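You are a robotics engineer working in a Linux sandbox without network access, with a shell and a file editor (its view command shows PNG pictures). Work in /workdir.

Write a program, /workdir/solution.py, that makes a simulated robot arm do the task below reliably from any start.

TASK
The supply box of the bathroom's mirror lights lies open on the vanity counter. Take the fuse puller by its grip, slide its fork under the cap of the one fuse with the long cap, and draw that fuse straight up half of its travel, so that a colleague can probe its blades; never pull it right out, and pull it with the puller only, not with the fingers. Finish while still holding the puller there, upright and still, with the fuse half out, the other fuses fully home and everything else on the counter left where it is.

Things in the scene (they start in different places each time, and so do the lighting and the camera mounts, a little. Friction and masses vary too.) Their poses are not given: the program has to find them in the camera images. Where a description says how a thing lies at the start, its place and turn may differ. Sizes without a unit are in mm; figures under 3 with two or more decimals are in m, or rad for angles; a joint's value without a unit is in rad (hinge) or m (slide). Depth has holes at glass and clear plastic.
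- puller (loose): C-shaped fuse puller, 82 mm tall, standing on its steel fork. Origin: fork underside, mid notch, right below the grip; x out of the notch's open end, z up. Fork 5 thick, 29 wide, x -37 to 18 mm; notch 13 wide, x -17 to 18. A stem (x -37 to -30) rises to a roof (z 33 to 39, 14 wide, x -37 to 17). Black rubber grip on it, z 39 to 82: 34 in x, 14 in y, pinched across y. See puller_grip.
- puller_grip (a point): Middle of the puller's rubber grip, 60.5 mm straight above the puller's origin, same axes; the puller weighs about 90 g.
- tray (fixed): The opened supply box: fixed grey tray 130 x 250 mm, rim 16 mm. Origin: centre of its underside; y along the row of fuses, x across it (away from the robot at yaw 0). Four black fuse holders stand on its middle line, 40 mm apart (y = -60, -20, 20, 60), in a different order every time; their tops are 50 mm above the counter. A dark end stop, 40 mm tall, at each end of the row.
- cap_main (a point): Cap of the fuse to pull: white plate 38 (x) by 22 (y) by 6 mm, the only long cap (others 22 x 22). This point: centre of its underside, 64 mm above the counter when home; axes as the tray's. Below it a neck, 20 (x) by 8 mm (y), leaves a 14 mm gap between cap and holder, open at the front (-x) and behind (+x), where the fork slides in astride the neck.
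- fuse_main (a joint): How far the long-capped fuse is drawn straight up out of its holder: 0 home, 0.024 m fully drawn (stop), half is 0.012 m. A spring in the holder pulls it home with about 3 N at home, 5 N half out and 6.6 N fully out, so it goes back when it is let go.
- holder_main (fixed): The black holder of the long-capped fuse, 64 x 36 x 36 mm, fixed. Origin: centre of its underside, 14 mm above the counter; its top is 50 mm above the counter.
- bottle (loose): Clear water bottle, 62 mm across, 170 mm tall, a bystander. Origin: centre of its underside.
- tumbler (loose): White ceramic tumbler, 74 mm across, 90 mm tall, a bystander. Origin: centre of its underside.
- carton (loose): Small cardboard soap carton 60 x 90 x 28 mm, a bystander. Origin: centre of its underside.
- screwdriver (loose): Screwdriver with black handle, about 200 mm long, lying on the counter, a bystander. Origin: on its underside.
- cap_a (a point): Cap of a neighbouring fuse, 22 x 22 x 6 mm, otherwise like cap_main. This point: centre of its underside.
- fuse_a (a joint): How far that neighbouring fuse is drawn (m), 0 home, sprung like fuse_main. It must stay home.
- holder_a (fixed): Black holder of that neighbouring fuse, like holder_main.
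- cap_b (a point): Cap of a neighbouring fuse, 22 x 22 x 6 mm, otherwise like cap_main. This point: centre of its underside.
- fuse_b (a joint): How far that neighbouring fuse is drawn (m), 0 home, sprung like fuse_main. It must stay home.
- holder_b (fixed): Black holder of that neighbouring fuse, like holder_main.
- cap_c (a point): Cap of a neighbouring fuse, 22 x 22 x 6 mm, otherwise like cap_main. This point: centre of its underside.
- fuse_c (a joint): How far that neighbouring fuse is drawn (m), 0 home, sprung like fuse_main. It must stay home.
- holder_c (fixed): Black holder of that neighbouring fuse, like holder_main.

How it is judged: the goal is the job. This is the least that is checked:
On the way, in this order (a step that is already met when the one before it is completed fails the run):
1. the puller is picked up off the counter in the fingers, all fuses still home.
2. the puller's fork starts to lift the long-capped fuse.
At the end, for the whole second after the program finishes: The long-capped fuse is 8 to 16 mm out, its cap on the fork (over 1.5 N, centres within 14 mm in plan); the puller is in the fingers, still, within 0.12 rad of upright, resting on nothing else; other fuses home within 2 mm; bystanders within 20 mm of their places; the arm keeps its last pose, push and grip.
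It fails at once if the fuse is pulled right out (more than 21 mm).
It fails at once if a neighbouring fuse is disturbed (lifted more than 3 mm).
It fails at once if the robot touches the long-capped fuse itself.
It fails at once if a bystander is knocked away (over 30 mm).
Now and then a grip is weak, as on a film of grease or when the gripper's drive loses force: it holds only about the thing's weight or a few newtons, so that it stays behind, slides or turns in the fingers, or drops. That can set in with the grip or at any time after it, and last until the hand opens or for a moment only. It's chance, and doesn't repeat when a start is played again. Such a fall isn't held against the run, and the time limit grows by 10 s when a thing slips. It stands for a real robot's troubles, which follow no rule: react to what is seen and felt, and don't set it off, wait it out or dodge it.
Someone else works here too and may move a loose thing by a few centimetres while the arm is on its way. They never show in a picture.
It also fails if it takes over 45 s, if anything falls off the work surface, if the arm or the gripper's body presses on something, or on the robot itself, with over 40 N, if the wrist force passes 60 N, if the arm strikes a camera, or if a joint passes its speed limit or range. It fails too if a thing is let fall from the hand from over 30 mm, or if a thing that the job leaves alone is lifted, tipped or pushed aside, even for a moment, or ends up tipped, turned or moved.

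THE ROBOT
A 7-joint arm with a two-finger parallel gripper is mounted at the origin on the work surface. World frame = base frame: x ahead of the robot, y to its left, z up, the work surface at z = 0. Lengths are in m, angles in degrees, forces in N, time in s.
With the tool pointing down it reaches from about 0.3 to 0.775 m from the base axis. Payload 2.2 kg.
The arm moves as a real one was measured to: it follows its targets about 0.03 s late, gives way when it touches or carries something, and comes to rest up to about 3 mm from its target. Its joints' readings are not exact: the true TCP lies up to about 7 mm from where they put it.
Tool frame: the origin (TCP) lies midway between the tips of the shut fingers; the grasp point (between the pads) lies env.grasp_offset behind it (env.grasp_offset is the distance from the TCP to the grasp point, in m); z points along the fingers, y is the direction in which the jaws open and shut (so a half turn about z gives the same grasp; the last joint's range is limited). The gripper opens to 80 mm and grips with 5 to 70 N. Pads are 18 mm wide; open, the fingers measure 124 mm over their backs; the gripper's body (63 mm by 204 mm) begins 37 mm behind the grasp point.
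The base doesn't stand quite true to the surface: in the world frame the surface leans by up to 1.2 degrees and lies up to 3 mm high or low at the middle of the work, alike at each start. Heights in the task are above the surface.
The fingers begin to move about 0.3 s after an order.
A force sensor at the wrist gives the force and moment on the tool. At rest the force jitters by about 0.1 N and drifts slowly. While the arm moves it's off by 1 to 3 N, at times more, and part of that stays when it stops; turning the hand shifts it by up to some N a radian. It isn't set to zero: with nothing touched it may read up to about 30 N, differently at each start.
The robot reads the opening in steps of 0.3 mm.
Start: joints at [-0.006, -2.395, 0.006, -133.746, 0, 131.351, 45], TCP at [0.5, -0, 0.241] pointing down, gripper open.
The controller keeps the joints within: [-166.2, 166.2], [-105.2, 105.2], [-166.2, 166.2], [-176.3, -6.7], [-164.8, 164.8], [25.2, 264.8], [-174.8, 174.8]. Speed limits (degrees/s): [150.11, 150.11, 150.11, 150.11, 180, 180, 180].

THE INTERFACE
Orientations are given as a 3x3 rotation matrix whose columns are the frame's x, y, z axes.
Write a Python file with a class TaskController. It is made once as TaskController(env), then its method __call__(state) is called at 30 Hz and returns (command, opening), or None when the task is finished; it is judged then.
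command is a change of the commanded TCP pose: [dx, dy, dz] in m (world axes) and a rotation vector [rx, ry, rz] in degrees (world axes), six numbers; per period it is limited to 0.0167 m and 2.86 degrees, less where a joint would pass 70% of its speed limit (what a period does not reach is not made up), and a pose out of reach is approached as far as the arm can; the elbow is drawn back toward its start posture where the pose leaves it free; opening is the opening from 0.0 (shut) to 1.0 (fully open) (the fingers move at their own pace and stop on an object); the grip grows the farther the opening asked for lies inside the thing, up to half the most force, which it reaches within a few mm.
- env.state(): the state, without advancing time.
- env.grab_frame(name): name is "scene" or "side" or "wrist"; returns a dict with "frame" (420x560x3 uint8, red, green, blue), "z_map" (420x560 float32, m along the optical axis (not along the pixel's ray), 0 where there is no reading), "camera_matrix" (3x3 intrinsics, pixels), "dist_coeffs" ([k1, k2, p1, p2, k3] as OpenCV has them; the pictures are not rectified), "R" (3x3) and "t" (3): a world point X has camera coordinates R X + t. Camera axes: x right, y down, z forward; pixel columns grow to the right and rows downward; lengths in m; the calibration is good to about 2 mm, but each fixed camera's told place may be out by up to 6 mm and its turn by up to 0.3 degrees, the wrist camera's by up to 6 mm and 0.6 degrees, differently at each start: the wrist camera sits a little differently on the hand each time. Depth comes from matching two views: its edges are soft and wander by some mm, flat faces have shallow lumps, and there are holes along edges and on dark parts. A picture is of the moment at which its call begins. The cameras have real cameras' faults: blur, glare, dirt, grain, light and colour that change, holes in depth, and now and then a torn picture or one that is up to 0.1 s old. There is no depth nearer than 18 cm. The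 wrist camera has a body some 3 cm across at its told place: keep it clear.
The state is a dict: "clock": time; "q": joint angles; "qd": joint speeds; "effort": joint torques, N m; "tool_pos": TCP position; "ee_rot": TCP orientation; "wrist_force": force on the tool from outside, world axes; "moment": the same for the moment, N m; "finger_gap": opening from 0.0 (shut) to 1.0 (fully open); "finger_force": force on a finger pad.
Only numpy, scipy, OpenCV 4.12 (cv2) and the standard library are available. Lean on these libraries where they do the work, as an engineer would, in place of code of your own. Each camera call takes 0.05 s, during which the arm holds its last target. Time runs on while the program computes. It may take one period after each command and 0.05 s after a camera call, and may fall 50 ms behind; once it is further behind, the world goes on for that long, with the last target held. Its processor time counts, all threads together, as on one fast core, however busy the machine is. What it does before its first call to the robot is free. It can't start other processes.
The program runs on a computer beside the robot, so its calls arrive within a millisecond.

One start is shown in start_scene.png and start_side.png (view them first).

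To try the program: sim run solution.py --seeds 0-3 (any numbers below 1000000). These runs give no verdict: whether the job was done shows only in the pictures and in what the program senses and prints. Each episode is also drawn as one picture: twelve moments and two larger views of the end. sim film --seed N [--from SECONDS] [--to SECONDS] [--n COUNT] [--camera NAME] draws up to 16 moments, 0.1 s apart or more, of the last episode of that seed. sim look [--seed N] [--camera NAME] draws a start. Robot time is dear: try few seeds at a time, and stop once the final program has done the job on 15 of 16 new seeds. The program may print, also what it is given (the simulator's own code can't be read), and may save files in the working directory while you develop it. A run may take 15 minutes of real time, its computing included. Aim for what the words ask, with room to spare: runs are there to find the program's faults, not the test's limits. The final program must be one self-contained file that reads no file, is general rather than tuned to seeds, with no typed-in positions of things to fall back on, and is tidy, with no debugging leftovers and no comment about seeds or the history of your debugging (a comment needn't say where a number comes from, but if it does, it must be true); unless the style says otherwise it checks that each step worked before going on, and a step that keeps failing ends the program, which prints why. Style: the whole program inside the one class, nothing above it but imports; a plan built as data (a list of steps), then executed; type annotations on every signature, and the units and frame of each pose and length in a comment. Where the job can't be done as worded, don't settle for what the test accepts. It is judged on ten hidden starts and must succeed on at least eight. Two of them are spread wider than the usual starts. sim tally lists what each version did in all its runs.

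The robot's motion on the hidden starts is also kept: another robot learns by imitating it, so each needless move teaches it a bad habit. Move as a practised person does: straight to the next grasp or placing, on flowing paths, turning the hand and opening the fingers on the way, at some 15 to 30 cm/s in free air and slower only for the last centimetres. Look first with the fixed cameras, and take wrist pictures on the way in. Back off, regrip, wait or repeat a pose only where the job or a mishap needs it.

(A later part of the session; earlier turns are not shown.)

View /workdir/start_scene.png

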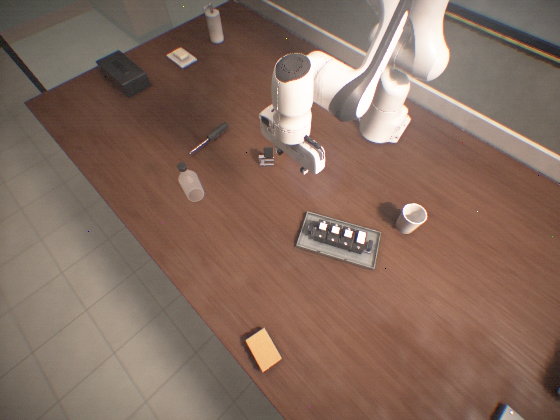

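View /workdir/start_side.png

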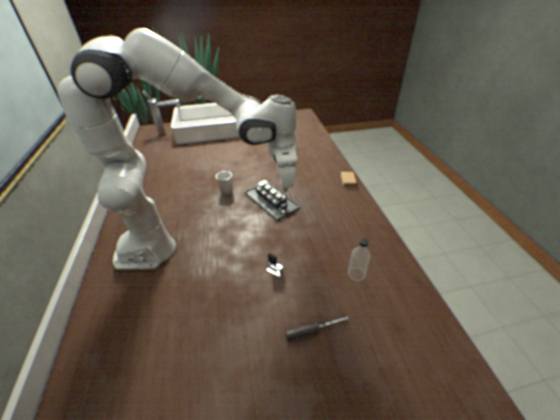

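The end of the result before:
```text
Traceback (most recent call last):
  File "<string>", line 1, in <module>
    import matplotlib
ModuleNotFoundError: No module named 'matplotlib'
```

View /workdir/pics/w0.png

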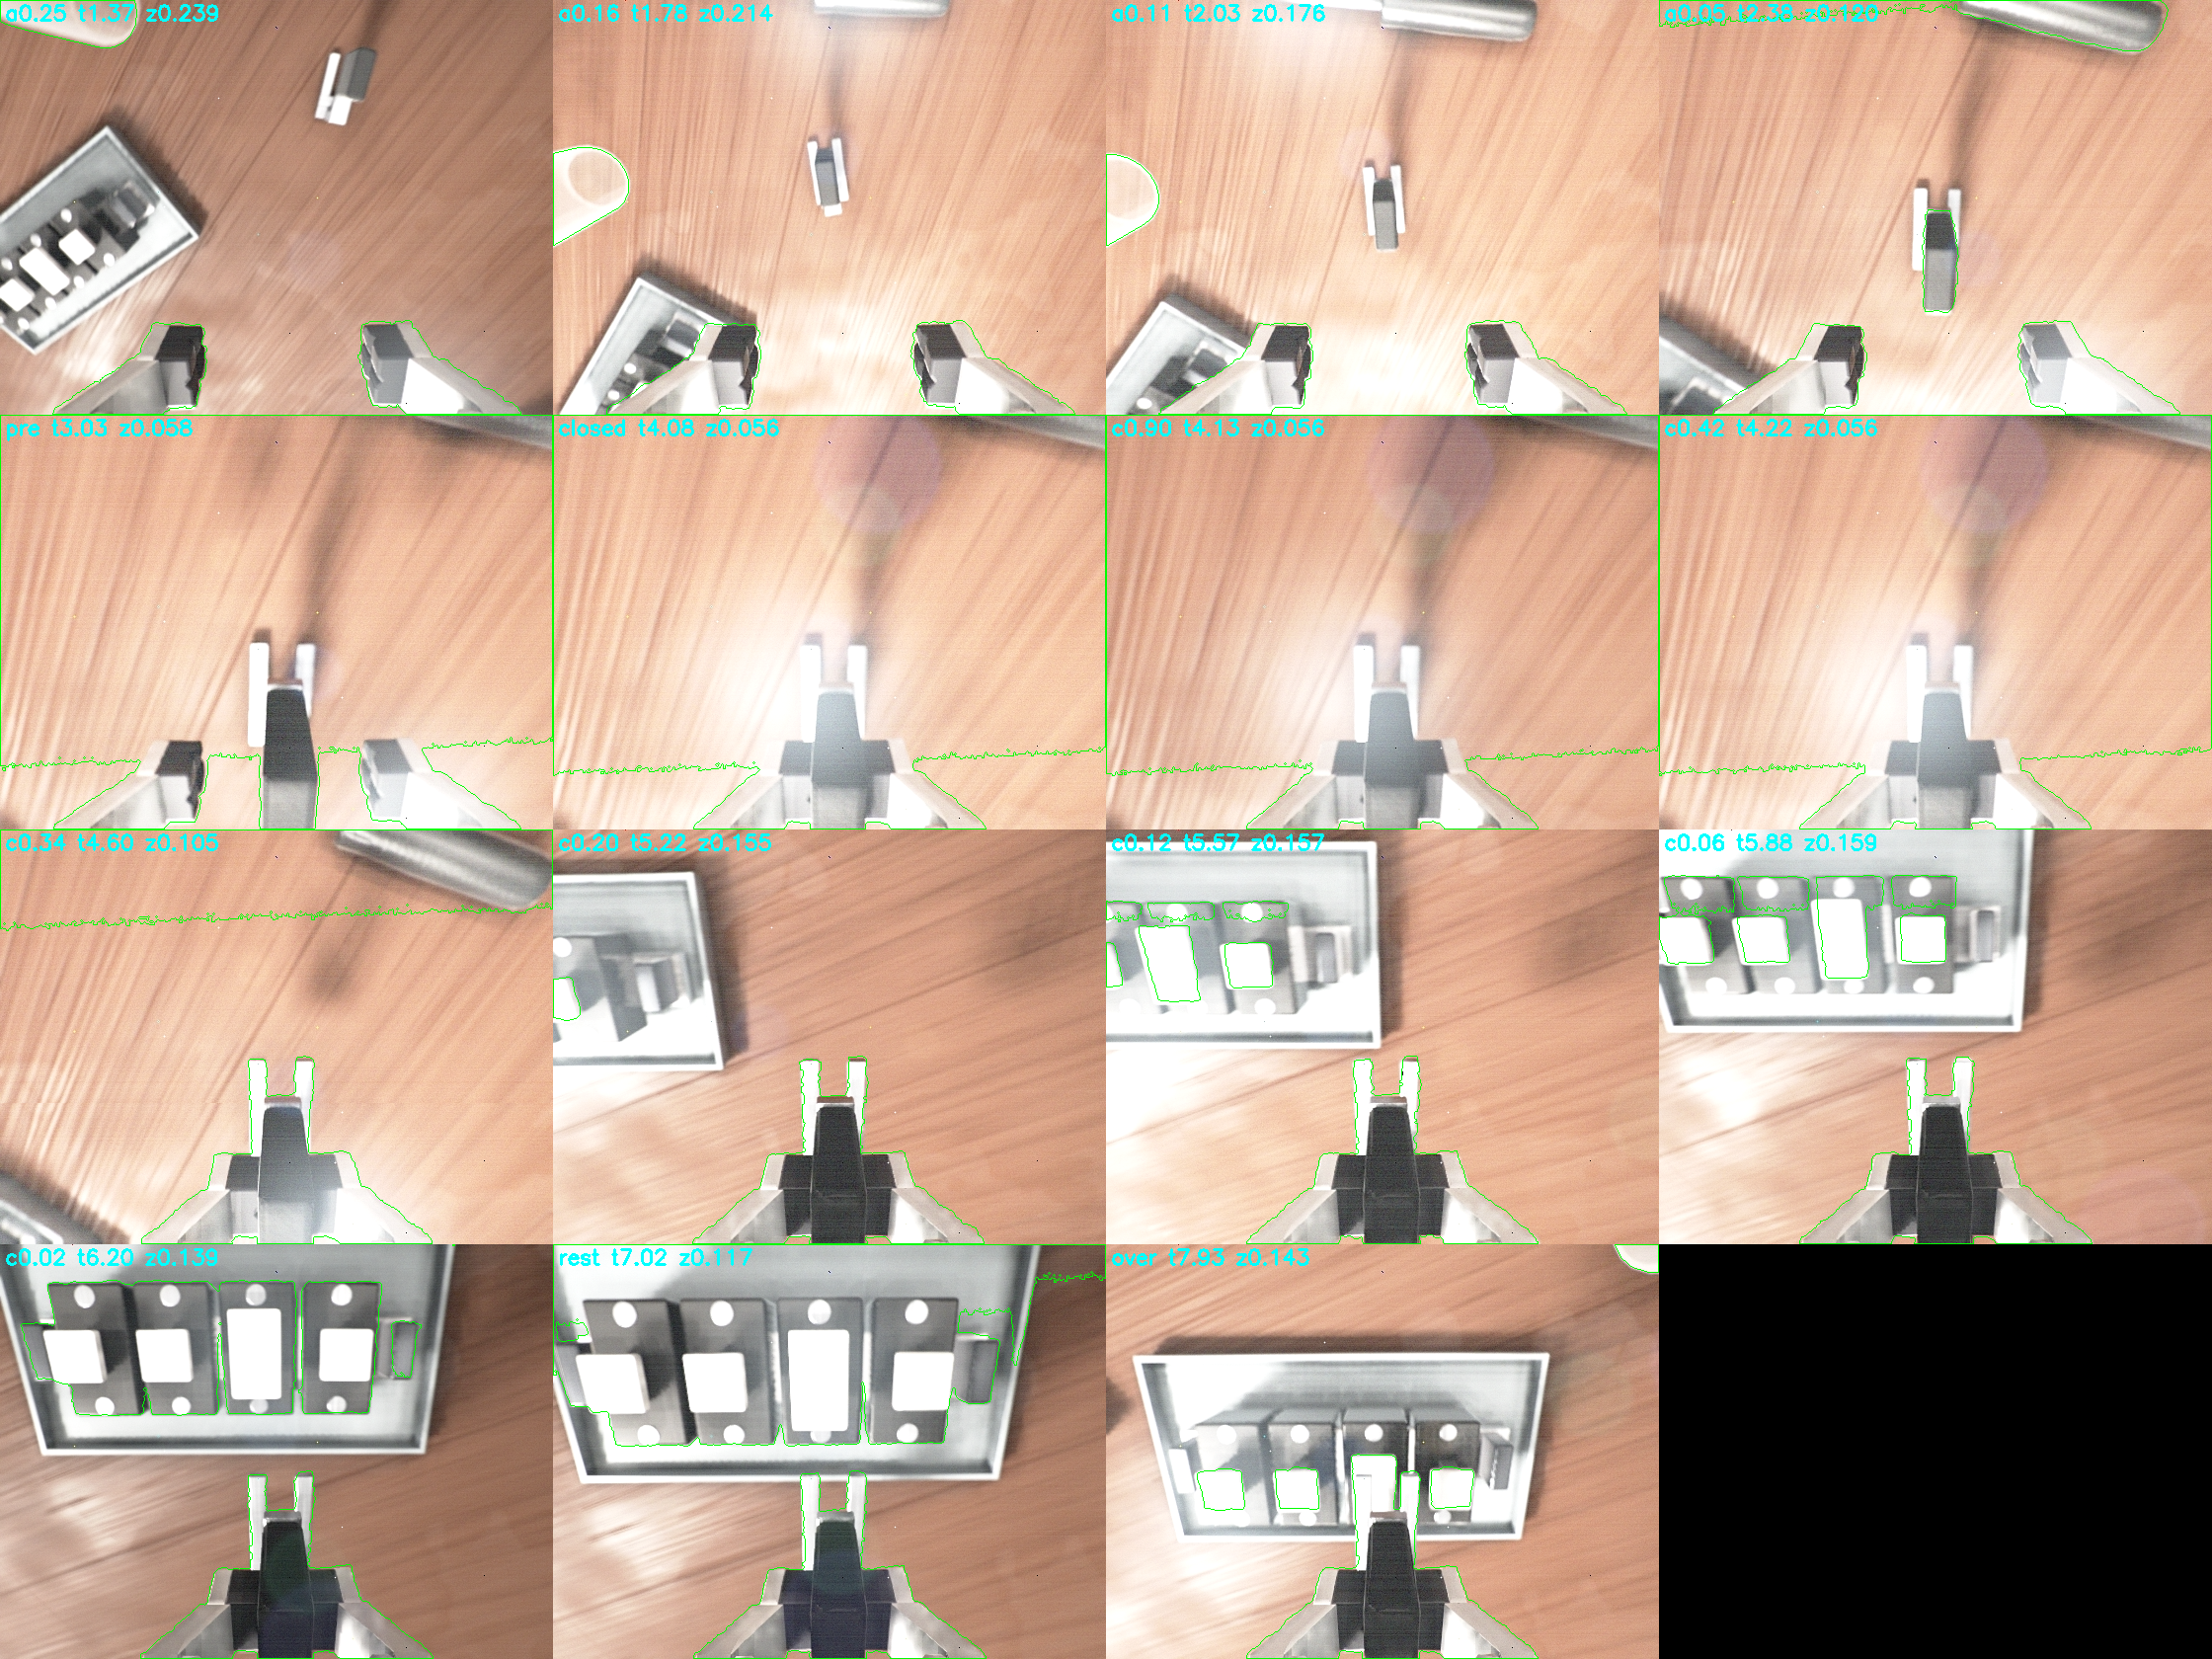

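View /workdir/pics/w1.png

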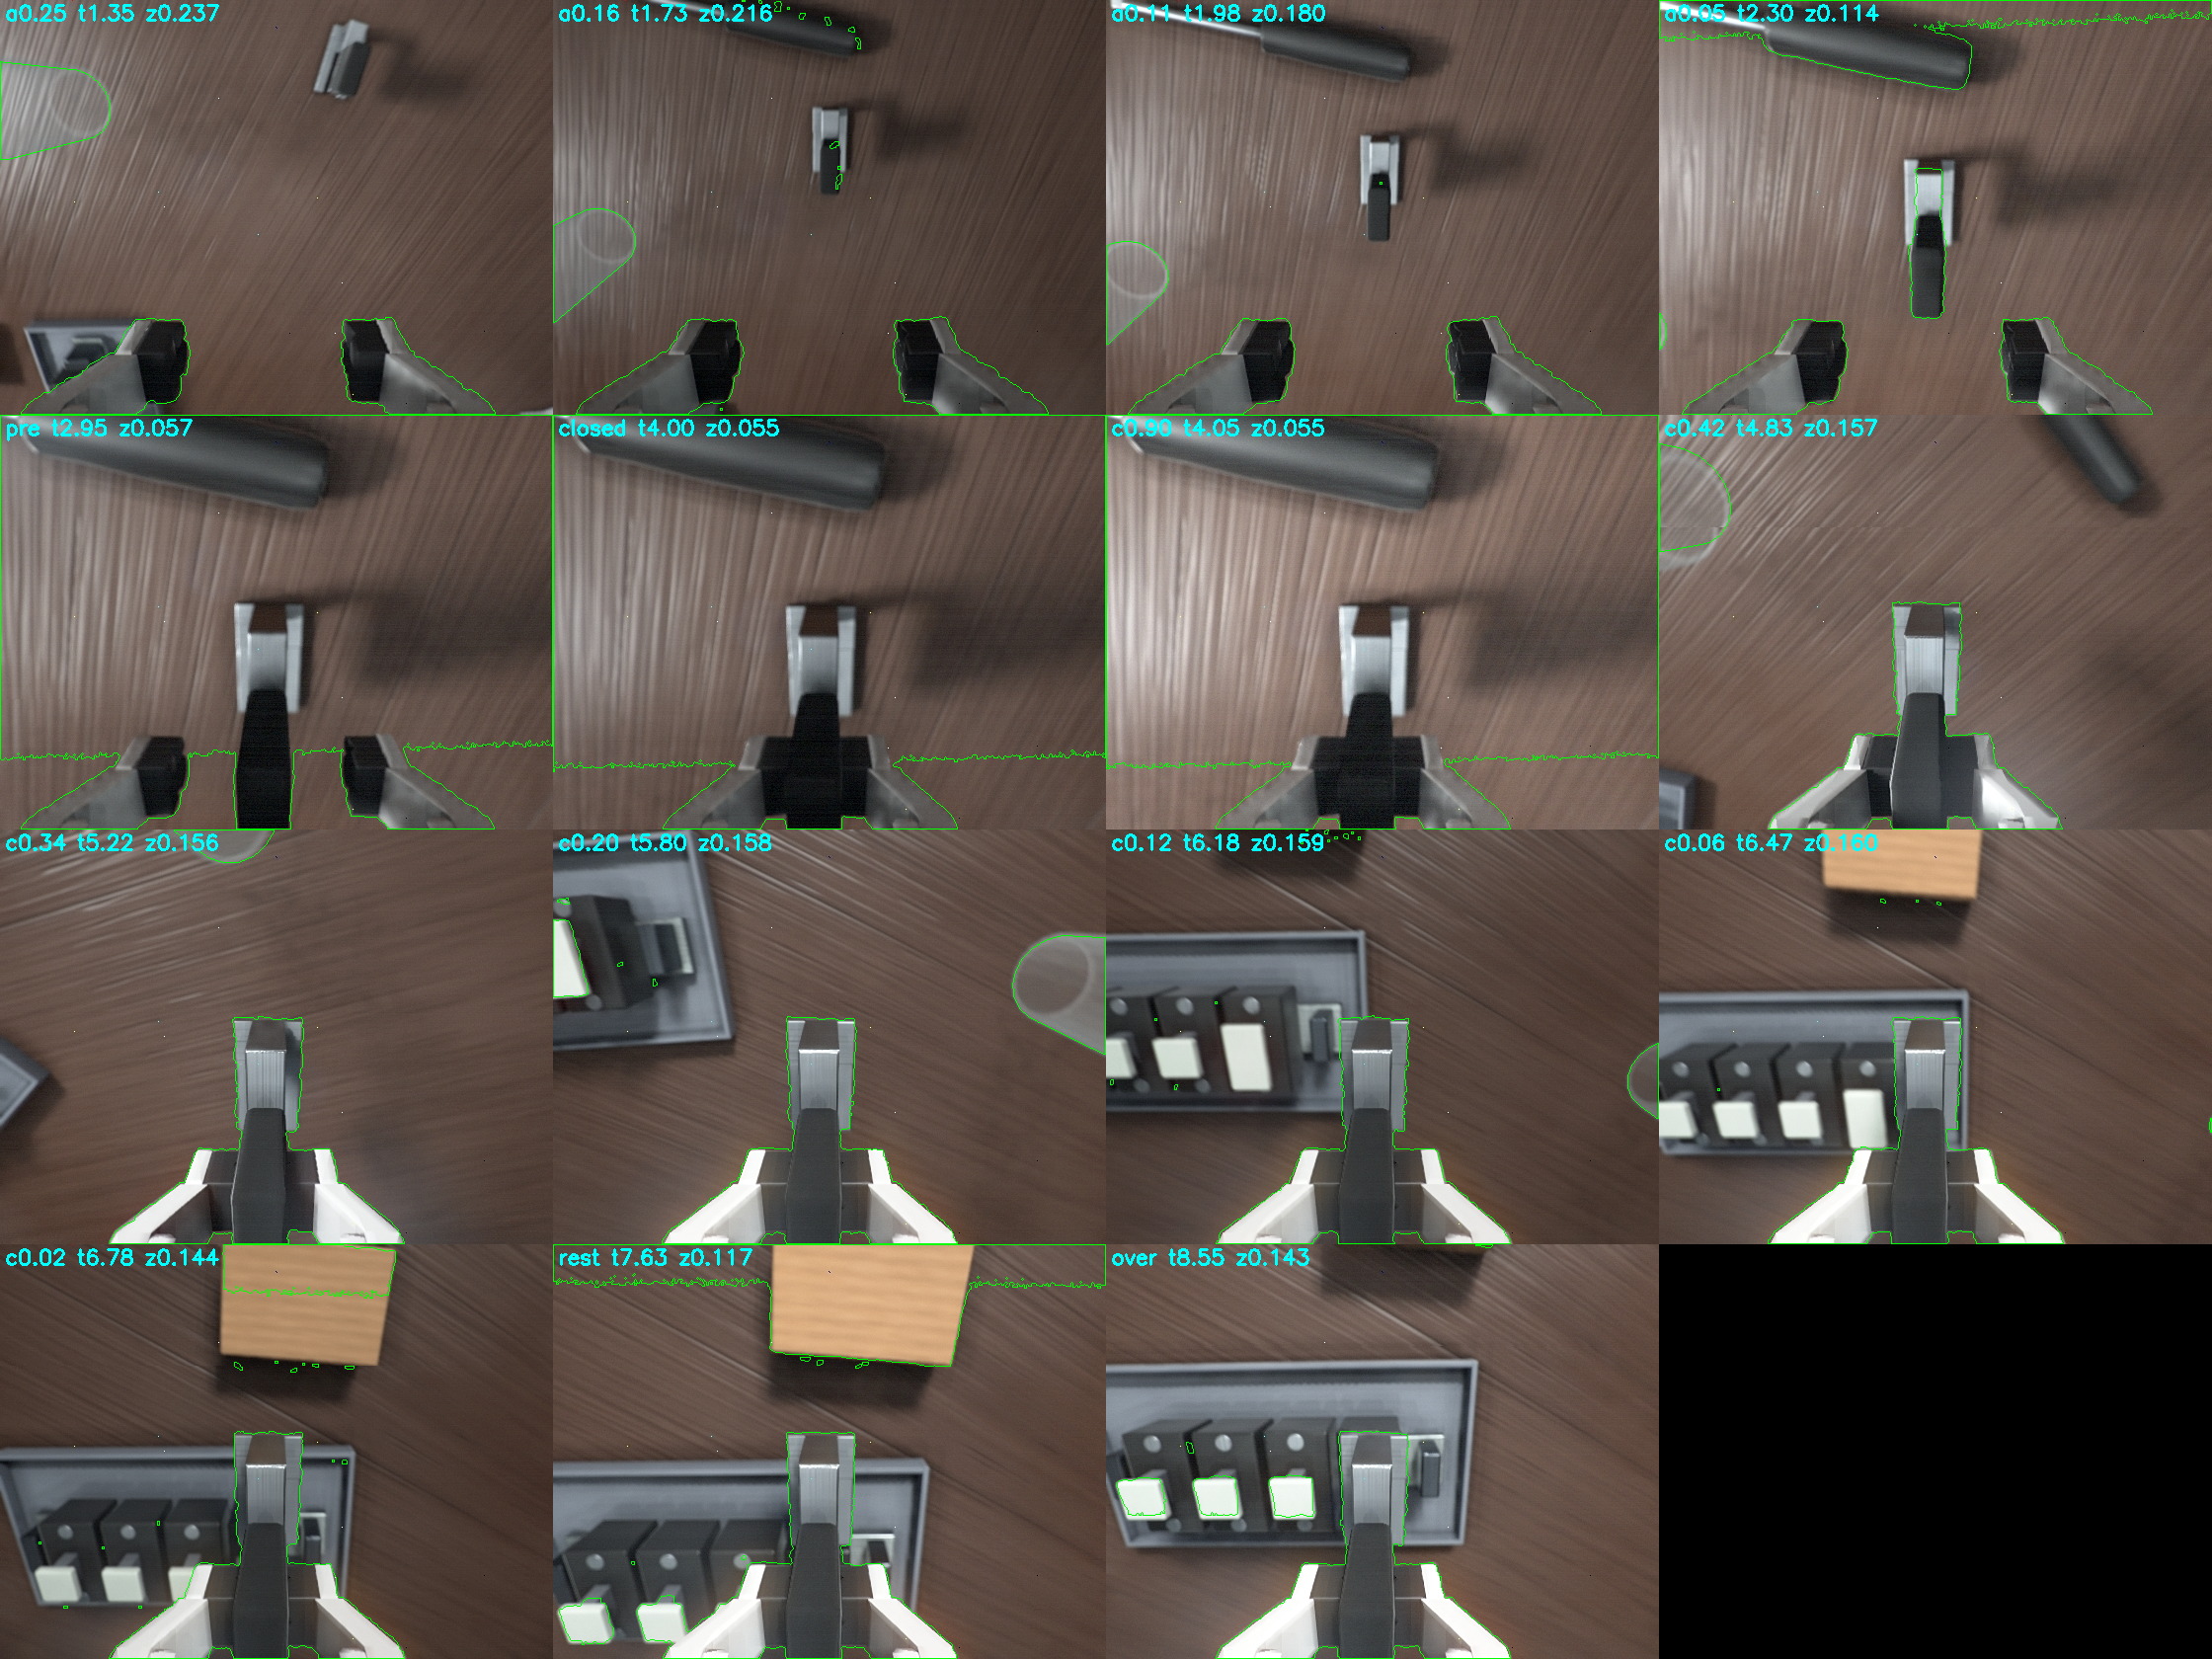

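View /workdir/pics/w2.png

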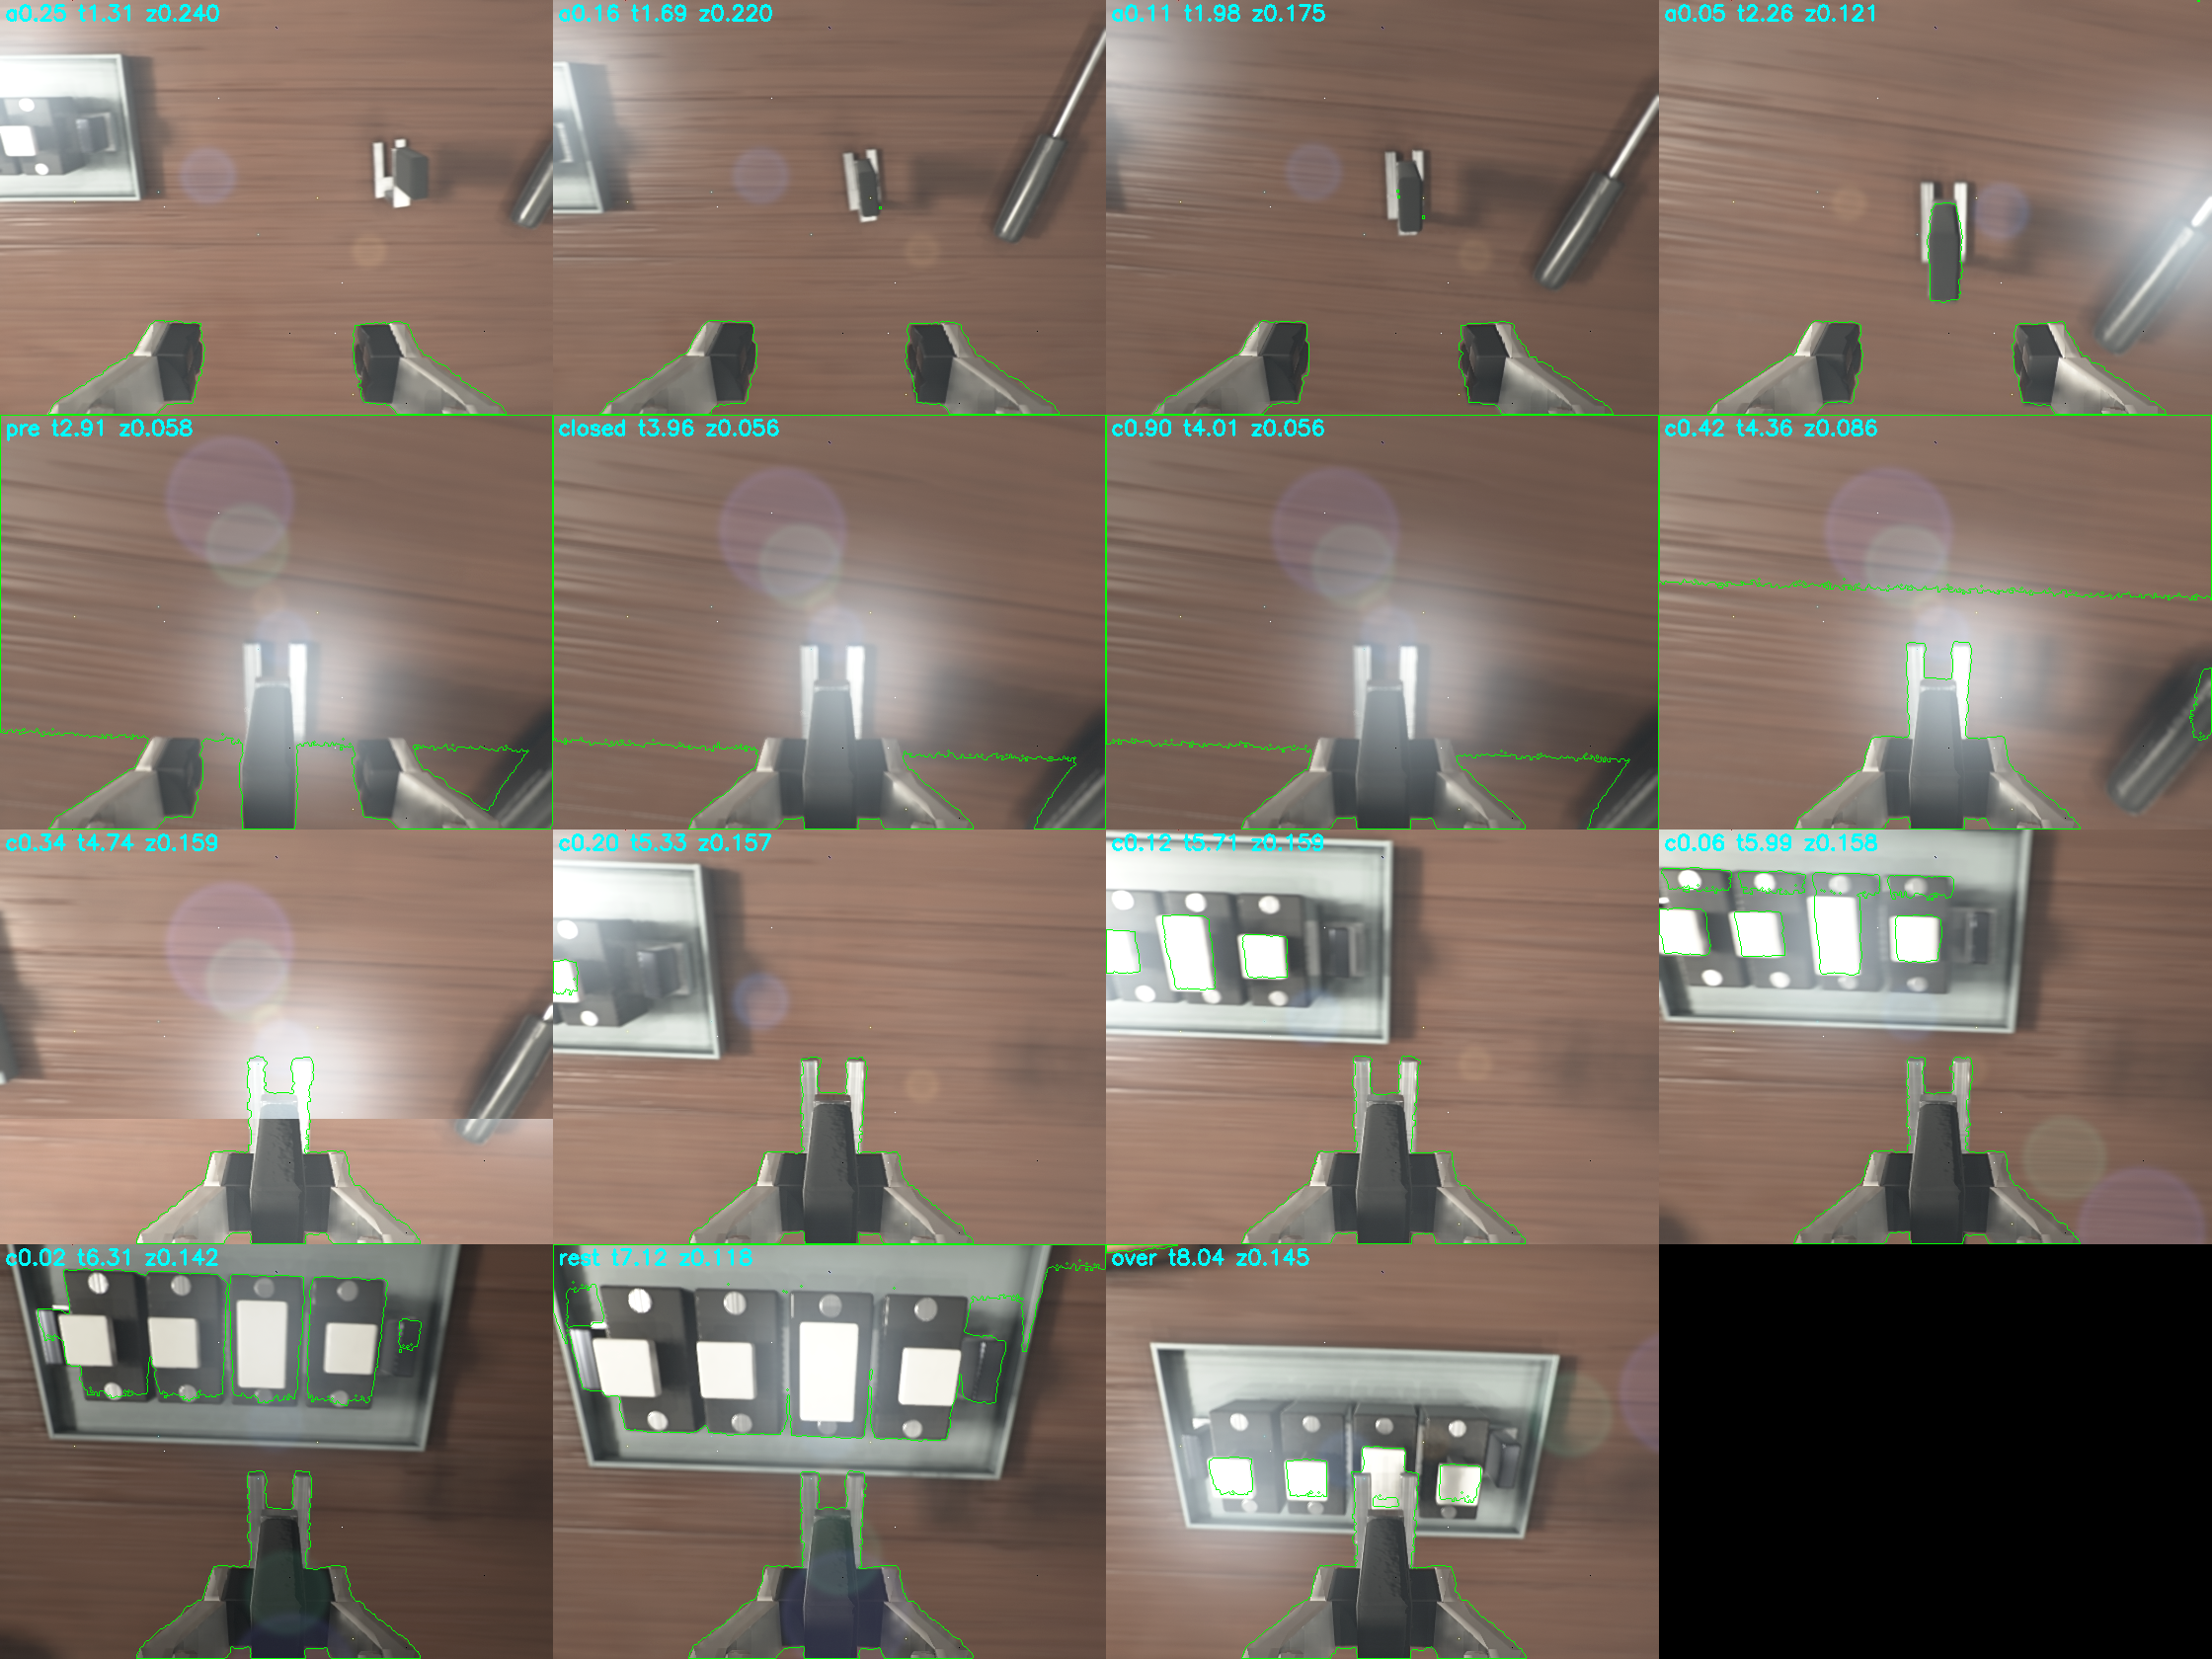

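```bash
cd /workdir; cat > dev/v6.py <<'E'
import sys; sys.path.insert(0,'dev')
from u import *
from scipy.spatial.transform import Rotation as Ro
np.set_printoptions(suppress=True,precision=1,linewidth=200,floatmode='fixed')
S=[r for r in load(sys.argv[1]) if r[0]=='st']; k=int(sys.argv[2]); t0,t1=(map(float,sys.argv[3:5]) if len(sys.argv)>3 else (0,99))
for i in range(1,len(S),k):
    st=S[i][1]; sent=S[i-1][2]
    if t0<=st['clock']<=t1: print('%.2f %-8s'%(st['clock'],S[i][3]),st['tool_pos']*1e3,'err',(st['tool_pos']-sent[:3,3])*1e3,Ro.from_matrix(st['ee_rot']@sent[:3,:3].T).as_rotvec(degrees=True),'v%3.0f'%(np.linalg.norm(st['tool_pos']-S[i-1][1]['tool_pos'])/(st['clock']-S[i-1][1]['clock'])*1e3),'F',st['wrist_force']-S[0][1]['wrist_force'],'g %.1f %.0f'%(st['finger_gap']*80,st['finger_force']))
E
python3 dev/v6.py r24953371 2; python3 dev/v6.py r24953981 6
```

```text
0.57 approach [499.3  -0.0 240.5] err [ 0.0  0.8 -0.0] [-0.6  0.0  0.2] v  0 F [ 0.0  0.6 -0.4] g 80.0 0
0.63 approach [499.4  -1.3 240.6] err [0.1 4.0 0.1] [-0.1 -0.0  0.6] v 35 F [-0.1  2.1 -0.4] g 80.0 0
0.70 approach [499.3  -8.0 240.5] err [0.2 5.3 0.1] [ 0.1 -0.0  0.9] v121 F [-0.6  1.5 -0.1] g 80.0 0
0.77 approach [499.0 -19.1 240.5] err [-0.0  5.8  0.2] [ 0.1 -0.0  1.2] v180 F [-1.0  1.0  1.1] g 80.0 0
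0.83 approach [498.4 -33.5 240.6] err [-0.5  6.5  0.4] [ 0.1 -0.1  1.3] v228 F [-0.6  0.5  0.3] g 80.0 0
0.90 approach [497.8 -50.5 240.7] err [-0.8  6.1  0.6] [ 0.1 -0.1  1.2] v262 F [ 0.2 -0.2 -0.1] g 76.6 0
0.97 approach [497.4 -68.4 240.5] err [-1.0  4.9  0.5] [ 0.2 -0.2  1.2] v268 F [-0.1 -1.2 -0.8] g 70.8 0
1.03 approach [497.4 -85.7 240.1] err [-0.9  4.3  0.3] [ 0.1 -0.3  1.2] v254 F [1.5 0.0 0.8] g 64.4 0
1.10 approach [ 497.4 -101.9  239.7] err [-0.6  4.7  0.0] [ 0.1 -0.3  1.2] v240 F [ 1.7 -0.6 -0.5] g 57.9 0
1.17 approach [ 497.2 -117.9  239.4] err [-0.6  5.4 -0.1] [ 0.1 -0.3  1.3] v241 F [ 2.1 -0.5 -0.8] g 53.5 0
1.23 approach [ 496.9 -134.4  239.3] err [-0.7  5.6 -0.1] [ 0.0 -0.3  1.3] v250 F [ 1.9 -0.5 -0.4] g 52.5 0
1.30 approach [ 496.5 -151.4  239.3] err [-0.9  5.2  0.0] [-0.1 -0.3  1.3] v256 F [ 0.9 -1.4 -0.2] g 52.2 0
1.37 approach [ 496.1 -168.3  239.3] err [-1.1  5.0  0.1] [-0.1 -0.3  1.3] v251 F [ 1.9  0.3 -0.7] g 52.2 0
1.48 approach [ 496.3 -185.5  238.6] err [-0.7  4.4  0.1] [-0.0 -0.2  1.7] v 92 F [2.5 0.0 0.2] g 51.8 0
1.55 approach [ 496.7 -195.9  238.1] err [-0.1 10.5  2.0] [-0.1 -0.3  1.1] v185 F [2.6 1.3 0.7] g 51.8 0
1.62 approach [ 495.7 -213.4  235.7] err [-0.9  9.1  4.2] [-0.2 -0.2  0.8] v284 F [ 2.4 -0.7  1.8] g 51.8 0
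1.68 approach [ 494.0 -232.7  229.9] err [-2.4  4.6  5.8] [-0.1  0.0  0.4] v306 F [ 1.7 -3.5  1.0] g 51.8 0
1.75 approach [ 493.3 -248.9  220.5] err [-3.0  1.5  6.7] [-0.1  0.1 -0.0] v271 F [ 2.0 -3.7  0.6] g 51.8 0
1.87 approach [ 494.6 -262.0  200.7] err [-1.5 -1.5  0.1] [-0.2  0.3 -0.2] v186 F [ 2.6 -3.6 -1.2] g 51.8 0
1.93 approach [ 496.5 -263.2  193.0] err [-2.2  3.2  5.3] [-0.2  0.2 -0.5] v119 F [ 2.8 -1.6  1.2] g 51.8 0
2.00 approach [ 498.8 -265.8  183.1] err [-1.9  3.7  9.0] [-0.3  0.2 -0.8] v176 F [ 2.4 -2.2  2.0] g 51.8 0
2.12 approach [ 501.0 -271.5  161.0] err [-1.1 -0.7 -1.7] [-0.2  0.3 -0.9] v191 F [ 1.6 -3.5 -1.6] g 51.8 0
2.18 approach [ 501.9 -272.0  154.6] err [-0.2 -0.9  0.8] [-0.2  0.3 -0.7] v 82 F [ 1.7 -2.4 -0.6] g 51.8 0
2.25 approach [ 502.5 -270.8  149.1] err [0.5 0.2 8.0] [-0.2  0.2 -0.3] v 95 F [ 2.7 -2.0  2.6] g 51.8 0
2.32 approach [ 501.6 -269.7  138.0] err [-0.2  0.9 12.9] [-0.0  0.3 -0.0] v196 F [ 2.1 -1.1  3.8] g 51.8 0
2.38 approach [ 500.4 -269.7  120.0] err [-1.4  0.7  9.8] [-0.0  0.4 -0.1] v289 F [ 1.4 -2.5  0.0] g 51.8 0
2.50 approach [ 500.7 -270.3   96.1] err [-1.0 -0.1 -2.1] [-0.3  0.3 -0.1] v123 F [ 1.9 -2.5 -2.0] g 51.8 0
2.57 approach [ 501.4 -269.7   91.0] err [-0.4  0.4  2.7] [-0.3  0.2 -0.1] v 70 F [ 2.7 -2.3  0.6] g 51.8 0
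2.63 approach [ 501.2 -269.0   85.5] err [-0.5  0.9  5.2] [-0.1  0.2 -0.1] v 91 F [ 2.3 -1.9  0.9] g 51.8 0
2.70 approach [ 500.7 -269.1   78.1] err [-1.0  0.8  4.2] [-0.1  0.2 -0.1] v117 F [ 2.1 -1.6 -0.4] g 51.8 0
2.77 approach [ 500.5 -269.4   70.3] err [-1.2  0.4  1.6] [-0.2  0.2 -0.1] v114 F [ 2.7 -1.3 -1.3] g 51.8 0
2.83 approach [ 500.7 -269.5   64.4] err [-0.9  0.2 -0.0] [-0.2  0.2 -0.1] v 79 F [ 2.4 -2.0 -0.8] g 51.8 0
2.90 approach [ 501.1 -269.4   61.0] err [-0.5  0.3  0.1] [-0.2  0.1 -0.1] v 42 F [ 2.8 -2.4 -0.5] g 51.8 0
2.97 approach [ 501.4 -269.2   59.3] err [-0.3  0.5  1.1] [-0.1  0.1 -0.1] v 24 F [ 2.5 -1.8  0.5] g 51.8 0
3.03 close    [ 501.3 -269.1   57.8] err [-0.3  0.6  1.5] [-0.1  0.1 -0.1] v 24 F [ 2.7 -2.4 -0.0] g 51.8 0
3.15 close    [ 501.3 -269.2   56.2] err [-0.3  0.4 -0.2] [-0.1  0.0 -0.1] v  5 F [ 2.6 -2.3 -1.0] g 51.8 0
3.22 close    [ 501.6 -269.2   56.3] err [-0.0  0.5 -0.0] [-0.0  0.0 -0.1] v  7 F [ 2.6 -2.4  0.1] g 51.8 0
3.28 close    [ 502.0 -269.2   56.5] err [0.4 0.4 0.2] [-0.0 -0.0 -0.1] v  4 F [ 2.4 -2.2  0.1] g 51.8 0
3.35 close    [ 502.0 -269.3   56.5] err [0.3 0.4 0.2] [-0.0 -0.0 -0.0] v  3 F [ 2.3 -2.2  0.2] g 51.8 0
3.42 close    [ 501.9 -269.5   56.5] err [0.2 0.2 0.1] [-0.0 -0.0 -0.0] v  3 F [ 2.4 -2.2 -0.1] g 50.8 0
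3.48 close    [ 501.8 -269.5   56.4] err [0.2 0.1 0.1] [-0.0 -0.0 -0.0] v  3 F [ 2.2 -2.2  0.0] g 45.7 0
3.55 close    [ 501.8 -269.5   56.4] err [0.2 0.2 0.1] [-0.0 -0.0 -0.0] v  1 F [ 2.4 -2.3  0.0] g 39.6 0
3.62 close    [ 501.8 -269.3   56.3] err [ 0.2  0.3 -0.0] [-0.0 -0.0 -0.0] v  1 F [ 2.2 -2.0 -0.1] g 33.2 0
3.68 close    [ 501.8 -269.3   56.3] err [ 0.2  0.3 -0.0] [-0.0 -0.0 -0.0] v  1 F [ 2.3 -2.0 -0.1] g 26.4 0
3.75 close    [ 501.8 -269.3   56.3] err [ 0.2  0.3 -0.1] [-0.0 -0.0 -0.0] v  2 F [ 2.4 -2.1 -0.4] g 20.0 0
3.82 close    [ 501.8 -269.4   56.2] err [ 0.1  0.3 -0.1] [-0.0  0.0 -0.0] v  2 F [ 2.3 -2.0  1.8] g 13.6 35
3.88 close    [ 501.8 -269.4   56.2] err [ 0.2  0.2 -0.1] [-0.0 -0.0 -0.0] v  2 F [ 2.0 -2.2  0.5] g 13.6 35
3.95 close    [ 501.8 -269.4   56.3] err [ 0.2  0.2 -0.1] [-0.0 -0.0 -0.0] v  0 F [ 1.9 -2.0  0.5] g 13.6 35
4.02 close    [ 501.9 -269.4   56.3] err [ 0.2  0.2 -0.1] [-0.0 -0.0 -0.0] v  2 F [ 1.6 -2.0  0.6] g 13.6 35
4.08 carry    [ 501.9 -269.4   56.3] err [ 0.3  0.2 -0.1] [-0.0 -0.0 -0.0] v  1 F [ 1.7 -2.1  0.9] g 13.6 35
4.30 carry    [ 502.0 -269.5   56.4] err [ 0.3  0.2 -2.6] [-0.0 -0.0 -0.0] v  2 F [ 2.2 -2.1 -1.8] g 13.6 35
4.37 carry    [ 502.7 -269.8   58.5] err [ 1.0 -0.1 -6.7] [-0.1 -0.1 -0.0] v 46 F [ 1.7 -2.0 -3.5] g 13.6 35
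4.43 carry    [ 503.6 -270.4   65.3] err [ 2.0 -0.5 -9.7] [-0.2 -0.2 -0.3] v124 F [ 1.9 -2.0 -3.6] g 13.6 35
4.50 carry    [ 504.4 -270.7   77.8] err [  2.7  -0.6 -10.6] [-0.3 -0.2 -0.7] v209 F [ 2.6 -2.3 -3.7] g 13.6 35
4.57 carry    [ 504.9 -270.5   94.9] err [ 3.2 -0.6 -9.7] [-0.3 -0.2 -1.0] v271 F [ 3.2 -1.9 -3.0] g 13.6 35
4.68 carry    [ 504.1 -269.0  123.3] err [ 1.8 -1.8  2.2] [-0.1 -0.2 -1.5] v225 F [ 1.3 -4.3  1.9] g 13.6 35
4.75 carry    [ 503.7 -265.8  130.9] err [ 0.2 -5.5 -5.2] [-0.2 -0.0 -1.6] v125 F [ 0.7 -4.7 -1.6] g 13.6 35
4.82 carry    [ 506.2 -257.2  139.7] err [ 0.5 -8.6 -7.9] [-0.2 -0.1 -1.5] v214 F [ 1.6 -4.1 -3.2] g 13.6 35
4.88 carry    [ 510.0 -242.4  150.9] err [ 1.6 -8.8 -3.4] [-0.1 -0.1 -1.5] v301 F [ 2.4 -3.6  0.2] g 13.6 35
4.95 carry    [ 513.0 -223.9  159.5] err [ 1.8 -6.5  2.7] [-0.1 -0.1 -1.4] v309 F [ 2.4 -1.2  1.3] g 13.6 35
5.02 carry    [ 515.0 -204.9  161.7] err [ 1.0 -3.9  4.5] [-0.0  0.0 -1.2] v283 F [ 2.1 -0.9  0.7] g 13.6 35
5.08 carry    [ 516.9 -187.7  158.6] err [-0.1 -3.1  1.2] [ 0.1  0.2 -0.9] v257 F [ 1.0  0.1 -2.3] g 13.6 35
5.15 carry    [ 519.5 -172.6  155.4] err [-0.4 -4.4 -2.1] [ 0.1  0.1 -0.7] v228 F [-1.1 -1.0 -3.2] g 13.6 35
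5.22 carry    [ 522.8 -157.7  154.7] err [ 0.1 -6.0 -3.1] [ 0.2  0.0 -0.4] v231 F [ 1.8 -1.9 -1.8] g 13.6 35
5.33 carry    [ 526.5 -139.8  157.2] err [ 0.9 -4.4 -0.8] [ 0.2 -0.1  0.0] v116 F [ 0.8 -1.4 -1.1] g 13.6 35
5.40 carry    [ 527.9 -129.4  157.9] err [ -0.5 -10.5  -0.3] [ 0.2 -0.1 -0.0] v181 F [-0.3 -2.8 -1.9] g 13.6 35
5.47 carry    [ 530.5 -112.2  157.5] err [-0.8 -9.7 -0.9] [ 0.3 -0.0  0.0] v284 F [-0.1 -2.0 -1.2] g 13.6 35
5.53 carry    [534.0 -91.4 157.2] err [-0.2 -5.3 -1.4] [0.3 0.1 0.1] v319 F [ 1.3 -0.1 -1.1] g 13.6 35
5.65 carry    [538.1 -65.7 157.9] err [ 1.0  4.0 -0.9] [0.2 0.0 0.2] v191 F [ 0.8  2.4 -0.7] g 13.6 35
5.72 carry    [538.9 -60.5 158.1] err [-1.1 -7.2 -0.9] [ 0.2 -0.0 -0.0] v 83 F [ 1.1 -3.5 -1.3] g 13.6 35
5.78 carry    [540.5 -49.4 158.5] err [ -2.4 -12.6  -0.7] [ 0.2 -0.1 -0.0] v204 F [ 0.6 -5.0 -0.8] g 13.6 35
5.85 carry    [543.7 -29.9 159.1] err [-2.3 -9.4  0.5] [ 0.2 -0.2  0.1] v321 F [ 1.0 -1.9 -1.1] g 13.6 35
5.97 carry    [548.3   0.4 157.6] err [-1.2  6.6  1.6] [ 0.2 -0.2  0.2] v233 F [1.7 3.5 0.2] g 13.6 35
6.03 carry    [549.6   4.4 154.9] err [-3.4 -0.2  3.2] [0.1 0.0 0.0] v 66 F [ 0.3 -0.0 -0.4] g 13.6 35
6.10 carry    [552.7   7.4 150.2] err [-3.7 -4.5  4.1] [ 0.1  0.1 -0.0] v111 F [ 0.7 -1.1 -0.0] g 13.6 35
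6.17 carry    [556.6  13.6 143.3] err [-2.6 -2.6  3.3] [0.2 0.0 0.0] v160 F [ 0.7 -0.7 -0.2] g 13.6 35
6.28 carry    [560.8  21.7 132.3] err [-0.8  3.2 -2.2] [0.2 0.1 0.1] v107 F [ 0.4  1.4 -2.7] g 13.6 35
6.35 carry    [561.9  20.8 130.2] err [-1.6  1.3  0.5] [ 0.2  0.1 -0.0] v 37 F [ 0.7  0.2 -0.7] g 13.6 35
6.42 carry    [563.2  19.0 128.3] err [-1.8 -0.8  2.5] [ 0.1  0.0 -0.2] v 46 F [ 0.3 -0.7 -0.7] g 13.6 35
6.48 carry    [564.5  18.7 124.8] err [-1.6 -1.1  2.3] [ 0.1  0.1 -0.2] v 61 F [ 0.5 -0.9 -0.8] g 13.6 35
6.55 carry    [565.7  19.5 120.5] err [-1.3 -0.1  0.6] [ 0.1  0.1 -0.1] v 67 F [ 0.4 -0.7 -1.6] g 13.6 35
6.62 rest     [566.7  20.0 117.1] err [-0.9  0.5 -1.0] [ 0.1  0.1 -0.1] v 47 F [ 0.9  0.4 -1.9] g 13.6 35
6.68 rest     [567.3  19.8 116.0] err [-0.3  0.3 -2.2] [ 0.1  0.0 -0.1] v 12 F [ 1.5 -0.1 -2.0] g 13.6 35
6.75 rest     [567.7  19.2 116.5] err [ 0.1 -0.3 -1.6] [ 0.0 -0.0 -0.1] v 17 F [ 1.0 -0.1 -1.0] g 13.6 35
6.82 rest     [568.2  19.0 117.1] err [ 0.6 -0.5 -1.0] [-0.0 -0.1 -0.1] v  9 F [ 1.0 -0.2 -1.2] g 13.6 35
6.88 rest     [568.2  19.1 117.1] err [ 0.6 -0.4 -1.0] [-0.1 -0.1 -0.1] v  4 F [ 0.6 -0.0 -1.4] g 13.6 35
6.95 rest     [568.1  19.3 117.0] err [ 0.5 -0.2 -1.1] [-0.1 -0.1 -0.1] v  5 F [ 0.6  0.1 -1.0] g 13.6 35
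7.02 over     [568.1  19.4 117.0] err [ 0.5 -0.2 -1.1] [-0.1 -0.1 -0.1] v  1 F [ 0.6 -0.0 -1.3] g 13.6 35
7.13 over     [568.2  19.2 117.3] err [ 0.6 -0.3 -3.5] [-0.1 -0.1 -0.1] v 11 F [ 0.4  0.0 -2.0] g 13.6 35
7.20 over     [568.6  19.0 119.9] err [ 1.0 -0.4 -7.1] [-0.1 -0.2 -0.1] v 55 F [ 0.8  0.1 -3.1] g 13.6 35
7.27 over     [569.0  18.8 127.2] err [ 1.4 -0.5 -9.6] [-0.1 -0.3 -0.1] v128 F [ 0.4  0.3 -3.6] g 13.6 35
7.33 over     [570.5  18.2 139.2] err [-5.2  2.0 -3.8] [-0.1 -0.4 -0.1] v194 F [-1.5  0.4 -1.1] g 13.6 35
7.40 over     [578.0  15.3 149.6] err [-8.6  3.2  6.6] [-0.2 -0.6 -0.1] v198 F [-0.8  1.0  3.1] g 13.6 35
7.47 over     [589.1  10.4 151.0] err [-6.3  1.6  8.1] [-0.2 -0.5 -0.2] v188 F [0.9 0.2 1.8] g 13.6 35
7.53 over     [599.3   5.7 144.8] err [-3.3 -0.3  1.9] [-0.1 -0.2 -0.2] v192 F [ 2.2 -0.5 -1.3] g 13.6 35
7.60 over     [607.0   3.0 138.6] err [-1.4 -1.0 -4.3] [-0.1 -0.1 -0.1] v137 F [ 1.9 -0.8 -3.7] g 13.6 35
7.67 over     [612.3   1.7 137.3] err [-0.8 -0.4 -5.5] [-0.1 -0.2 -0.1] v 73 F [ 1.2 -0.1 -3.7] g 13.6 35
7.73 over     [615.8   0.8 140.4] err [-1.1  0.1 -2.4] [-0.1 -0.3 -0.1] v 75 F [ 1.0  0.5 -1.4] g 13.6 35
7.80 over     [618.5  -0.3 143.9] err [-1.5  0.1  1.2] [-0.1 -0.3 -0.1] v 63 F [ 1.2  0.3 -0.2] g 13.6 35
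7.87 over     [620.9  -1.5 144.9] err [-1.6 -0.1  2.2] [-0.1 -0.2 -0.1] v 39 F [ 1.1 -0.3  0.0] g 13.6 35
0.48 approach [499.4  -0.1 240.6] err [0.2 0.8 0.1] [-0.6  0.1  0.2] v  0 F [ 0.0  0.8 -0.1] g 80.0 0
0.68 approach [499.1 -19.1 240.2] err [1.1 5.8 0.2] [0.1 0.0 1.2] v181 F [ 0.0  1.9 -0.9] g 80.0 0
0.88 approach [494.8 -68.5 239.8] err [-0.5  4.7  0.7] [ 0.2 -0.1  1.2] v269 F [-1.2 -0.2 -0.1] g 70.8 0
1.08 approach [ 491.9 -117.5  238.5] err [-0.7  5.6  0.4] [ 0.1 -0.2  1.2] v241 F [-2.0  0.4  0.6] g 53.5 0
1.28 approach [ 489.0 -168.1  237.1] err [-0.7  4.9  0.0] [-0.1 -0.3  1.3] v253 F [-1.4  0.5  0.3] g 52.2 0
1.53 approach [ 487.3 -212.0  235.3] err [ 0.2 10.6  2.6] [-0.1 -0.2  0.8] v186 F [-2.1  3.6  1.0] g 51.8 0
1.73 approach [ 481.9 -264.1  215.6] err [-2.8  1.4  7.0] [-0.2  0.2 -0.3] v272 F [-3.0 -1.1  1.0] g 51.8 0
1.98 approach [ 484.1 -282.3  179.5] err [-0.9  3.7  9.7] [-0.2  0.2 -0.1] v216 F [-2.5  0.4  2.3] g 51.8 0
2.23 approach [ 484.9 -288.3  132.3] err [-0.4  1.1 10.4] [-0.0  0.3 -0.1] v246 F [-0.6  0.8  1.1] g 51.8 0
2.48 approach [ 484.9 -289.3   90.4] err [-0.6  0.2  4.3] [-0.2  0.2 -0.1] v 57 F [-2.2  0.4  0.6] g 51.8 0
2.68 approach [ 484.5 -288.7   67.8] err [-1.1  0.7  0.9] [-0.2  0.2 -0.1] v116 F [-2.3 -0.3 -0.5] g 51.8 0
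2.88 approach [ 485.3 -288.8   58.2] err [-0.2  0.5  1.5] [-0.1  0.1 -0.1] v 19 F [-2.8  0.4  0.3] g 51.8 0
3.13 close    [ 485.7 -288.7   55.0] err [ 0.1  0.6 -0.0] [-0.1  0.0 -0.1] v  9 F [-2.8  0.3  0.6] g 51.8 0
3.33 close    [ 485.8 -289.2   55.1] err [0.2 0.1 0.0] [-0.0 -0.0 -0.0] v  3 F [-2.5  0.2 -0.1] g 50.8 0
3.53 close    [ 485.8 -288.9   54.9] err [ 0.3  0.3 -0.1] [-0.0  0.0 -0.0] v  2 F [-2.5  0.4  0.1] g 33.2 0
3.73 close    [ 485.8 -289.1   54.9] err [ 0.2  0.2 -0.2] [-0.0  0.0 -0.0] v  2 F [-2.1  0.3 -0.4] g 13.6 35
3.93 close    [ 485.9 -289.1   54.8] err [ 0.3  0.2 -0.2] [-0.0  0.0 -0.0] v  2 F [-2.8  0.6  0.7] g 13.6 35
4.23 carry    [ 486.8 -289.5   57.4] err [ 1.3 -0.2 -6.5] [-0.1 -0.1 -0.0] v 51 F [-2.2 -0.2 -2.9] g 13.6 35
4.43 carry    [ 488.8 -290.2   93.8] err [ 3.2 -0.7 -9.5] [-0.3 -0.2 -1.0] v269 F [-1.9 -0.4 -1.5] g 13.6 35
4.63 carry    [ 491.8 -277.1  145.6] err [-0.6 -8.3 -0.7] [-0.2 -0.1 -1.5] v254 F [-0.9 -2.4  0.8] g 13.6 35
4.83 carry    [ 507.2 -226.3  157.2] err [-0.2 -3.4  1.3] [ 0.0  0.1 -1.4] v284 F [-1.2  0.4 -0.2] g 13.6 35
5.08 carry    [ 521.2 -184.9  155.0] err [-1.7 -9.5 -1.3] [ 0.1  0.0 -1.5] v288 F [-1.9 -1.3 -0.9] g 13.6 35
5.33 carry    [ 537.2 -130.7  156.4] err [-1.1 -2.9 -0.5] [-0.1  0.0 -1.8] v 56 F [-1.3 -2.2 -1.1] g 13.6 35
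5.53 carry    [551.5 -84.6 157.5] err [-2.3 -4.3  0.1] [ 0.0 -0.3 -1.3] v336 F [ 1.3  0.8 -0.2] g 13.6 35
5.73 carry    [566.4 -37.4 157.9] err [-2.8 -4.7 -0.1] [ 0.0 -0.2 -1.0] v207 F [ 0.0  1.1 -0.8] g 13.6 35
5.98 carry    [580.9   5.3 158.3] err [-3.7 -9.6 -0.2] [ 0.1 -0.3 -0.0] v188 F [-1.4 -2.3 -1.2] g 13.6 35
6.18 carry    [596.8  59.7 158.9] err [-3.3 -2.7 -0.2] [ 0.4 -0.2  0.2] v280 F [ 0.8  2.1 -0.7] g 13.6 35
6.43 carry    [612.1  99.0 159.8] err [ -3.4 -10.9   0.3] [ 0.5 -0.3  0.0] v281 F [ 1.6 -0.5 -0.2] g 13.6 35
6.68 carry    [622.7 142.1 153.6] err [-2.0 -4.2  3.9] [ 0.3 -0.0  0.0] v116 F [ 0.3 -0.6  0.2] g 13.6 35
6.93 carry    [623.6 156.9 132.6] err [0.4 1.0 0.9] [0.1 0.1 0.0] v 41 F [ 0.5  1.6 -0.9] g 13.6 35
7.13 carry    [620.6 154.9 121.7] err [ 0.2 -1.0  0.7] [-0.1  0.1 -0.1] v 67 F [ 0.2  1.4 -0.6] g 13.6 35
7.33 rest     [619.8 155.0 116.9] err [ 0.1 -0.6 -1.5] [-0.0  0.0 -0.1] v 10 F [ 0.5  0.9 -0.9] g 13.6 35
7.53 rest     [620.1 154.9 117.4] err [ 0.4 -0.7 -1.0] [-0.0 -0.0 -0.1] v  3 F [ 0.5  0.9 -1.1] g 13.6 35
7.78 over     [620.5 155.1 118.8] err [ 0.8 -0.4 -5.0] [ 0.0 -0.1 -0.1] v 34 F [ 0.5  0.4 -1.8] g 13.6 35
7.98 over     [617.5 152.5 144.6] err [10.7  4.6  1.3] [-0.0 -0.1 -0.1] v185 F [3.6 2.6 2.7] g 13.6 35
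8.18 over     [585.8 134.8 142.1] err [ 1.4 -0.3 -1.1] [-0.2  0.2 -0.1] v137 F [-0.4  0.2 -2.0] g 13.6 35
8.38 over     [575.1 128.7 142.3] err [ 2.7  0.5 -0.8] [-0.1  0.1 -0.1] v 60 F [ 0.7  1.1 -0.1] g 13.6 35
```

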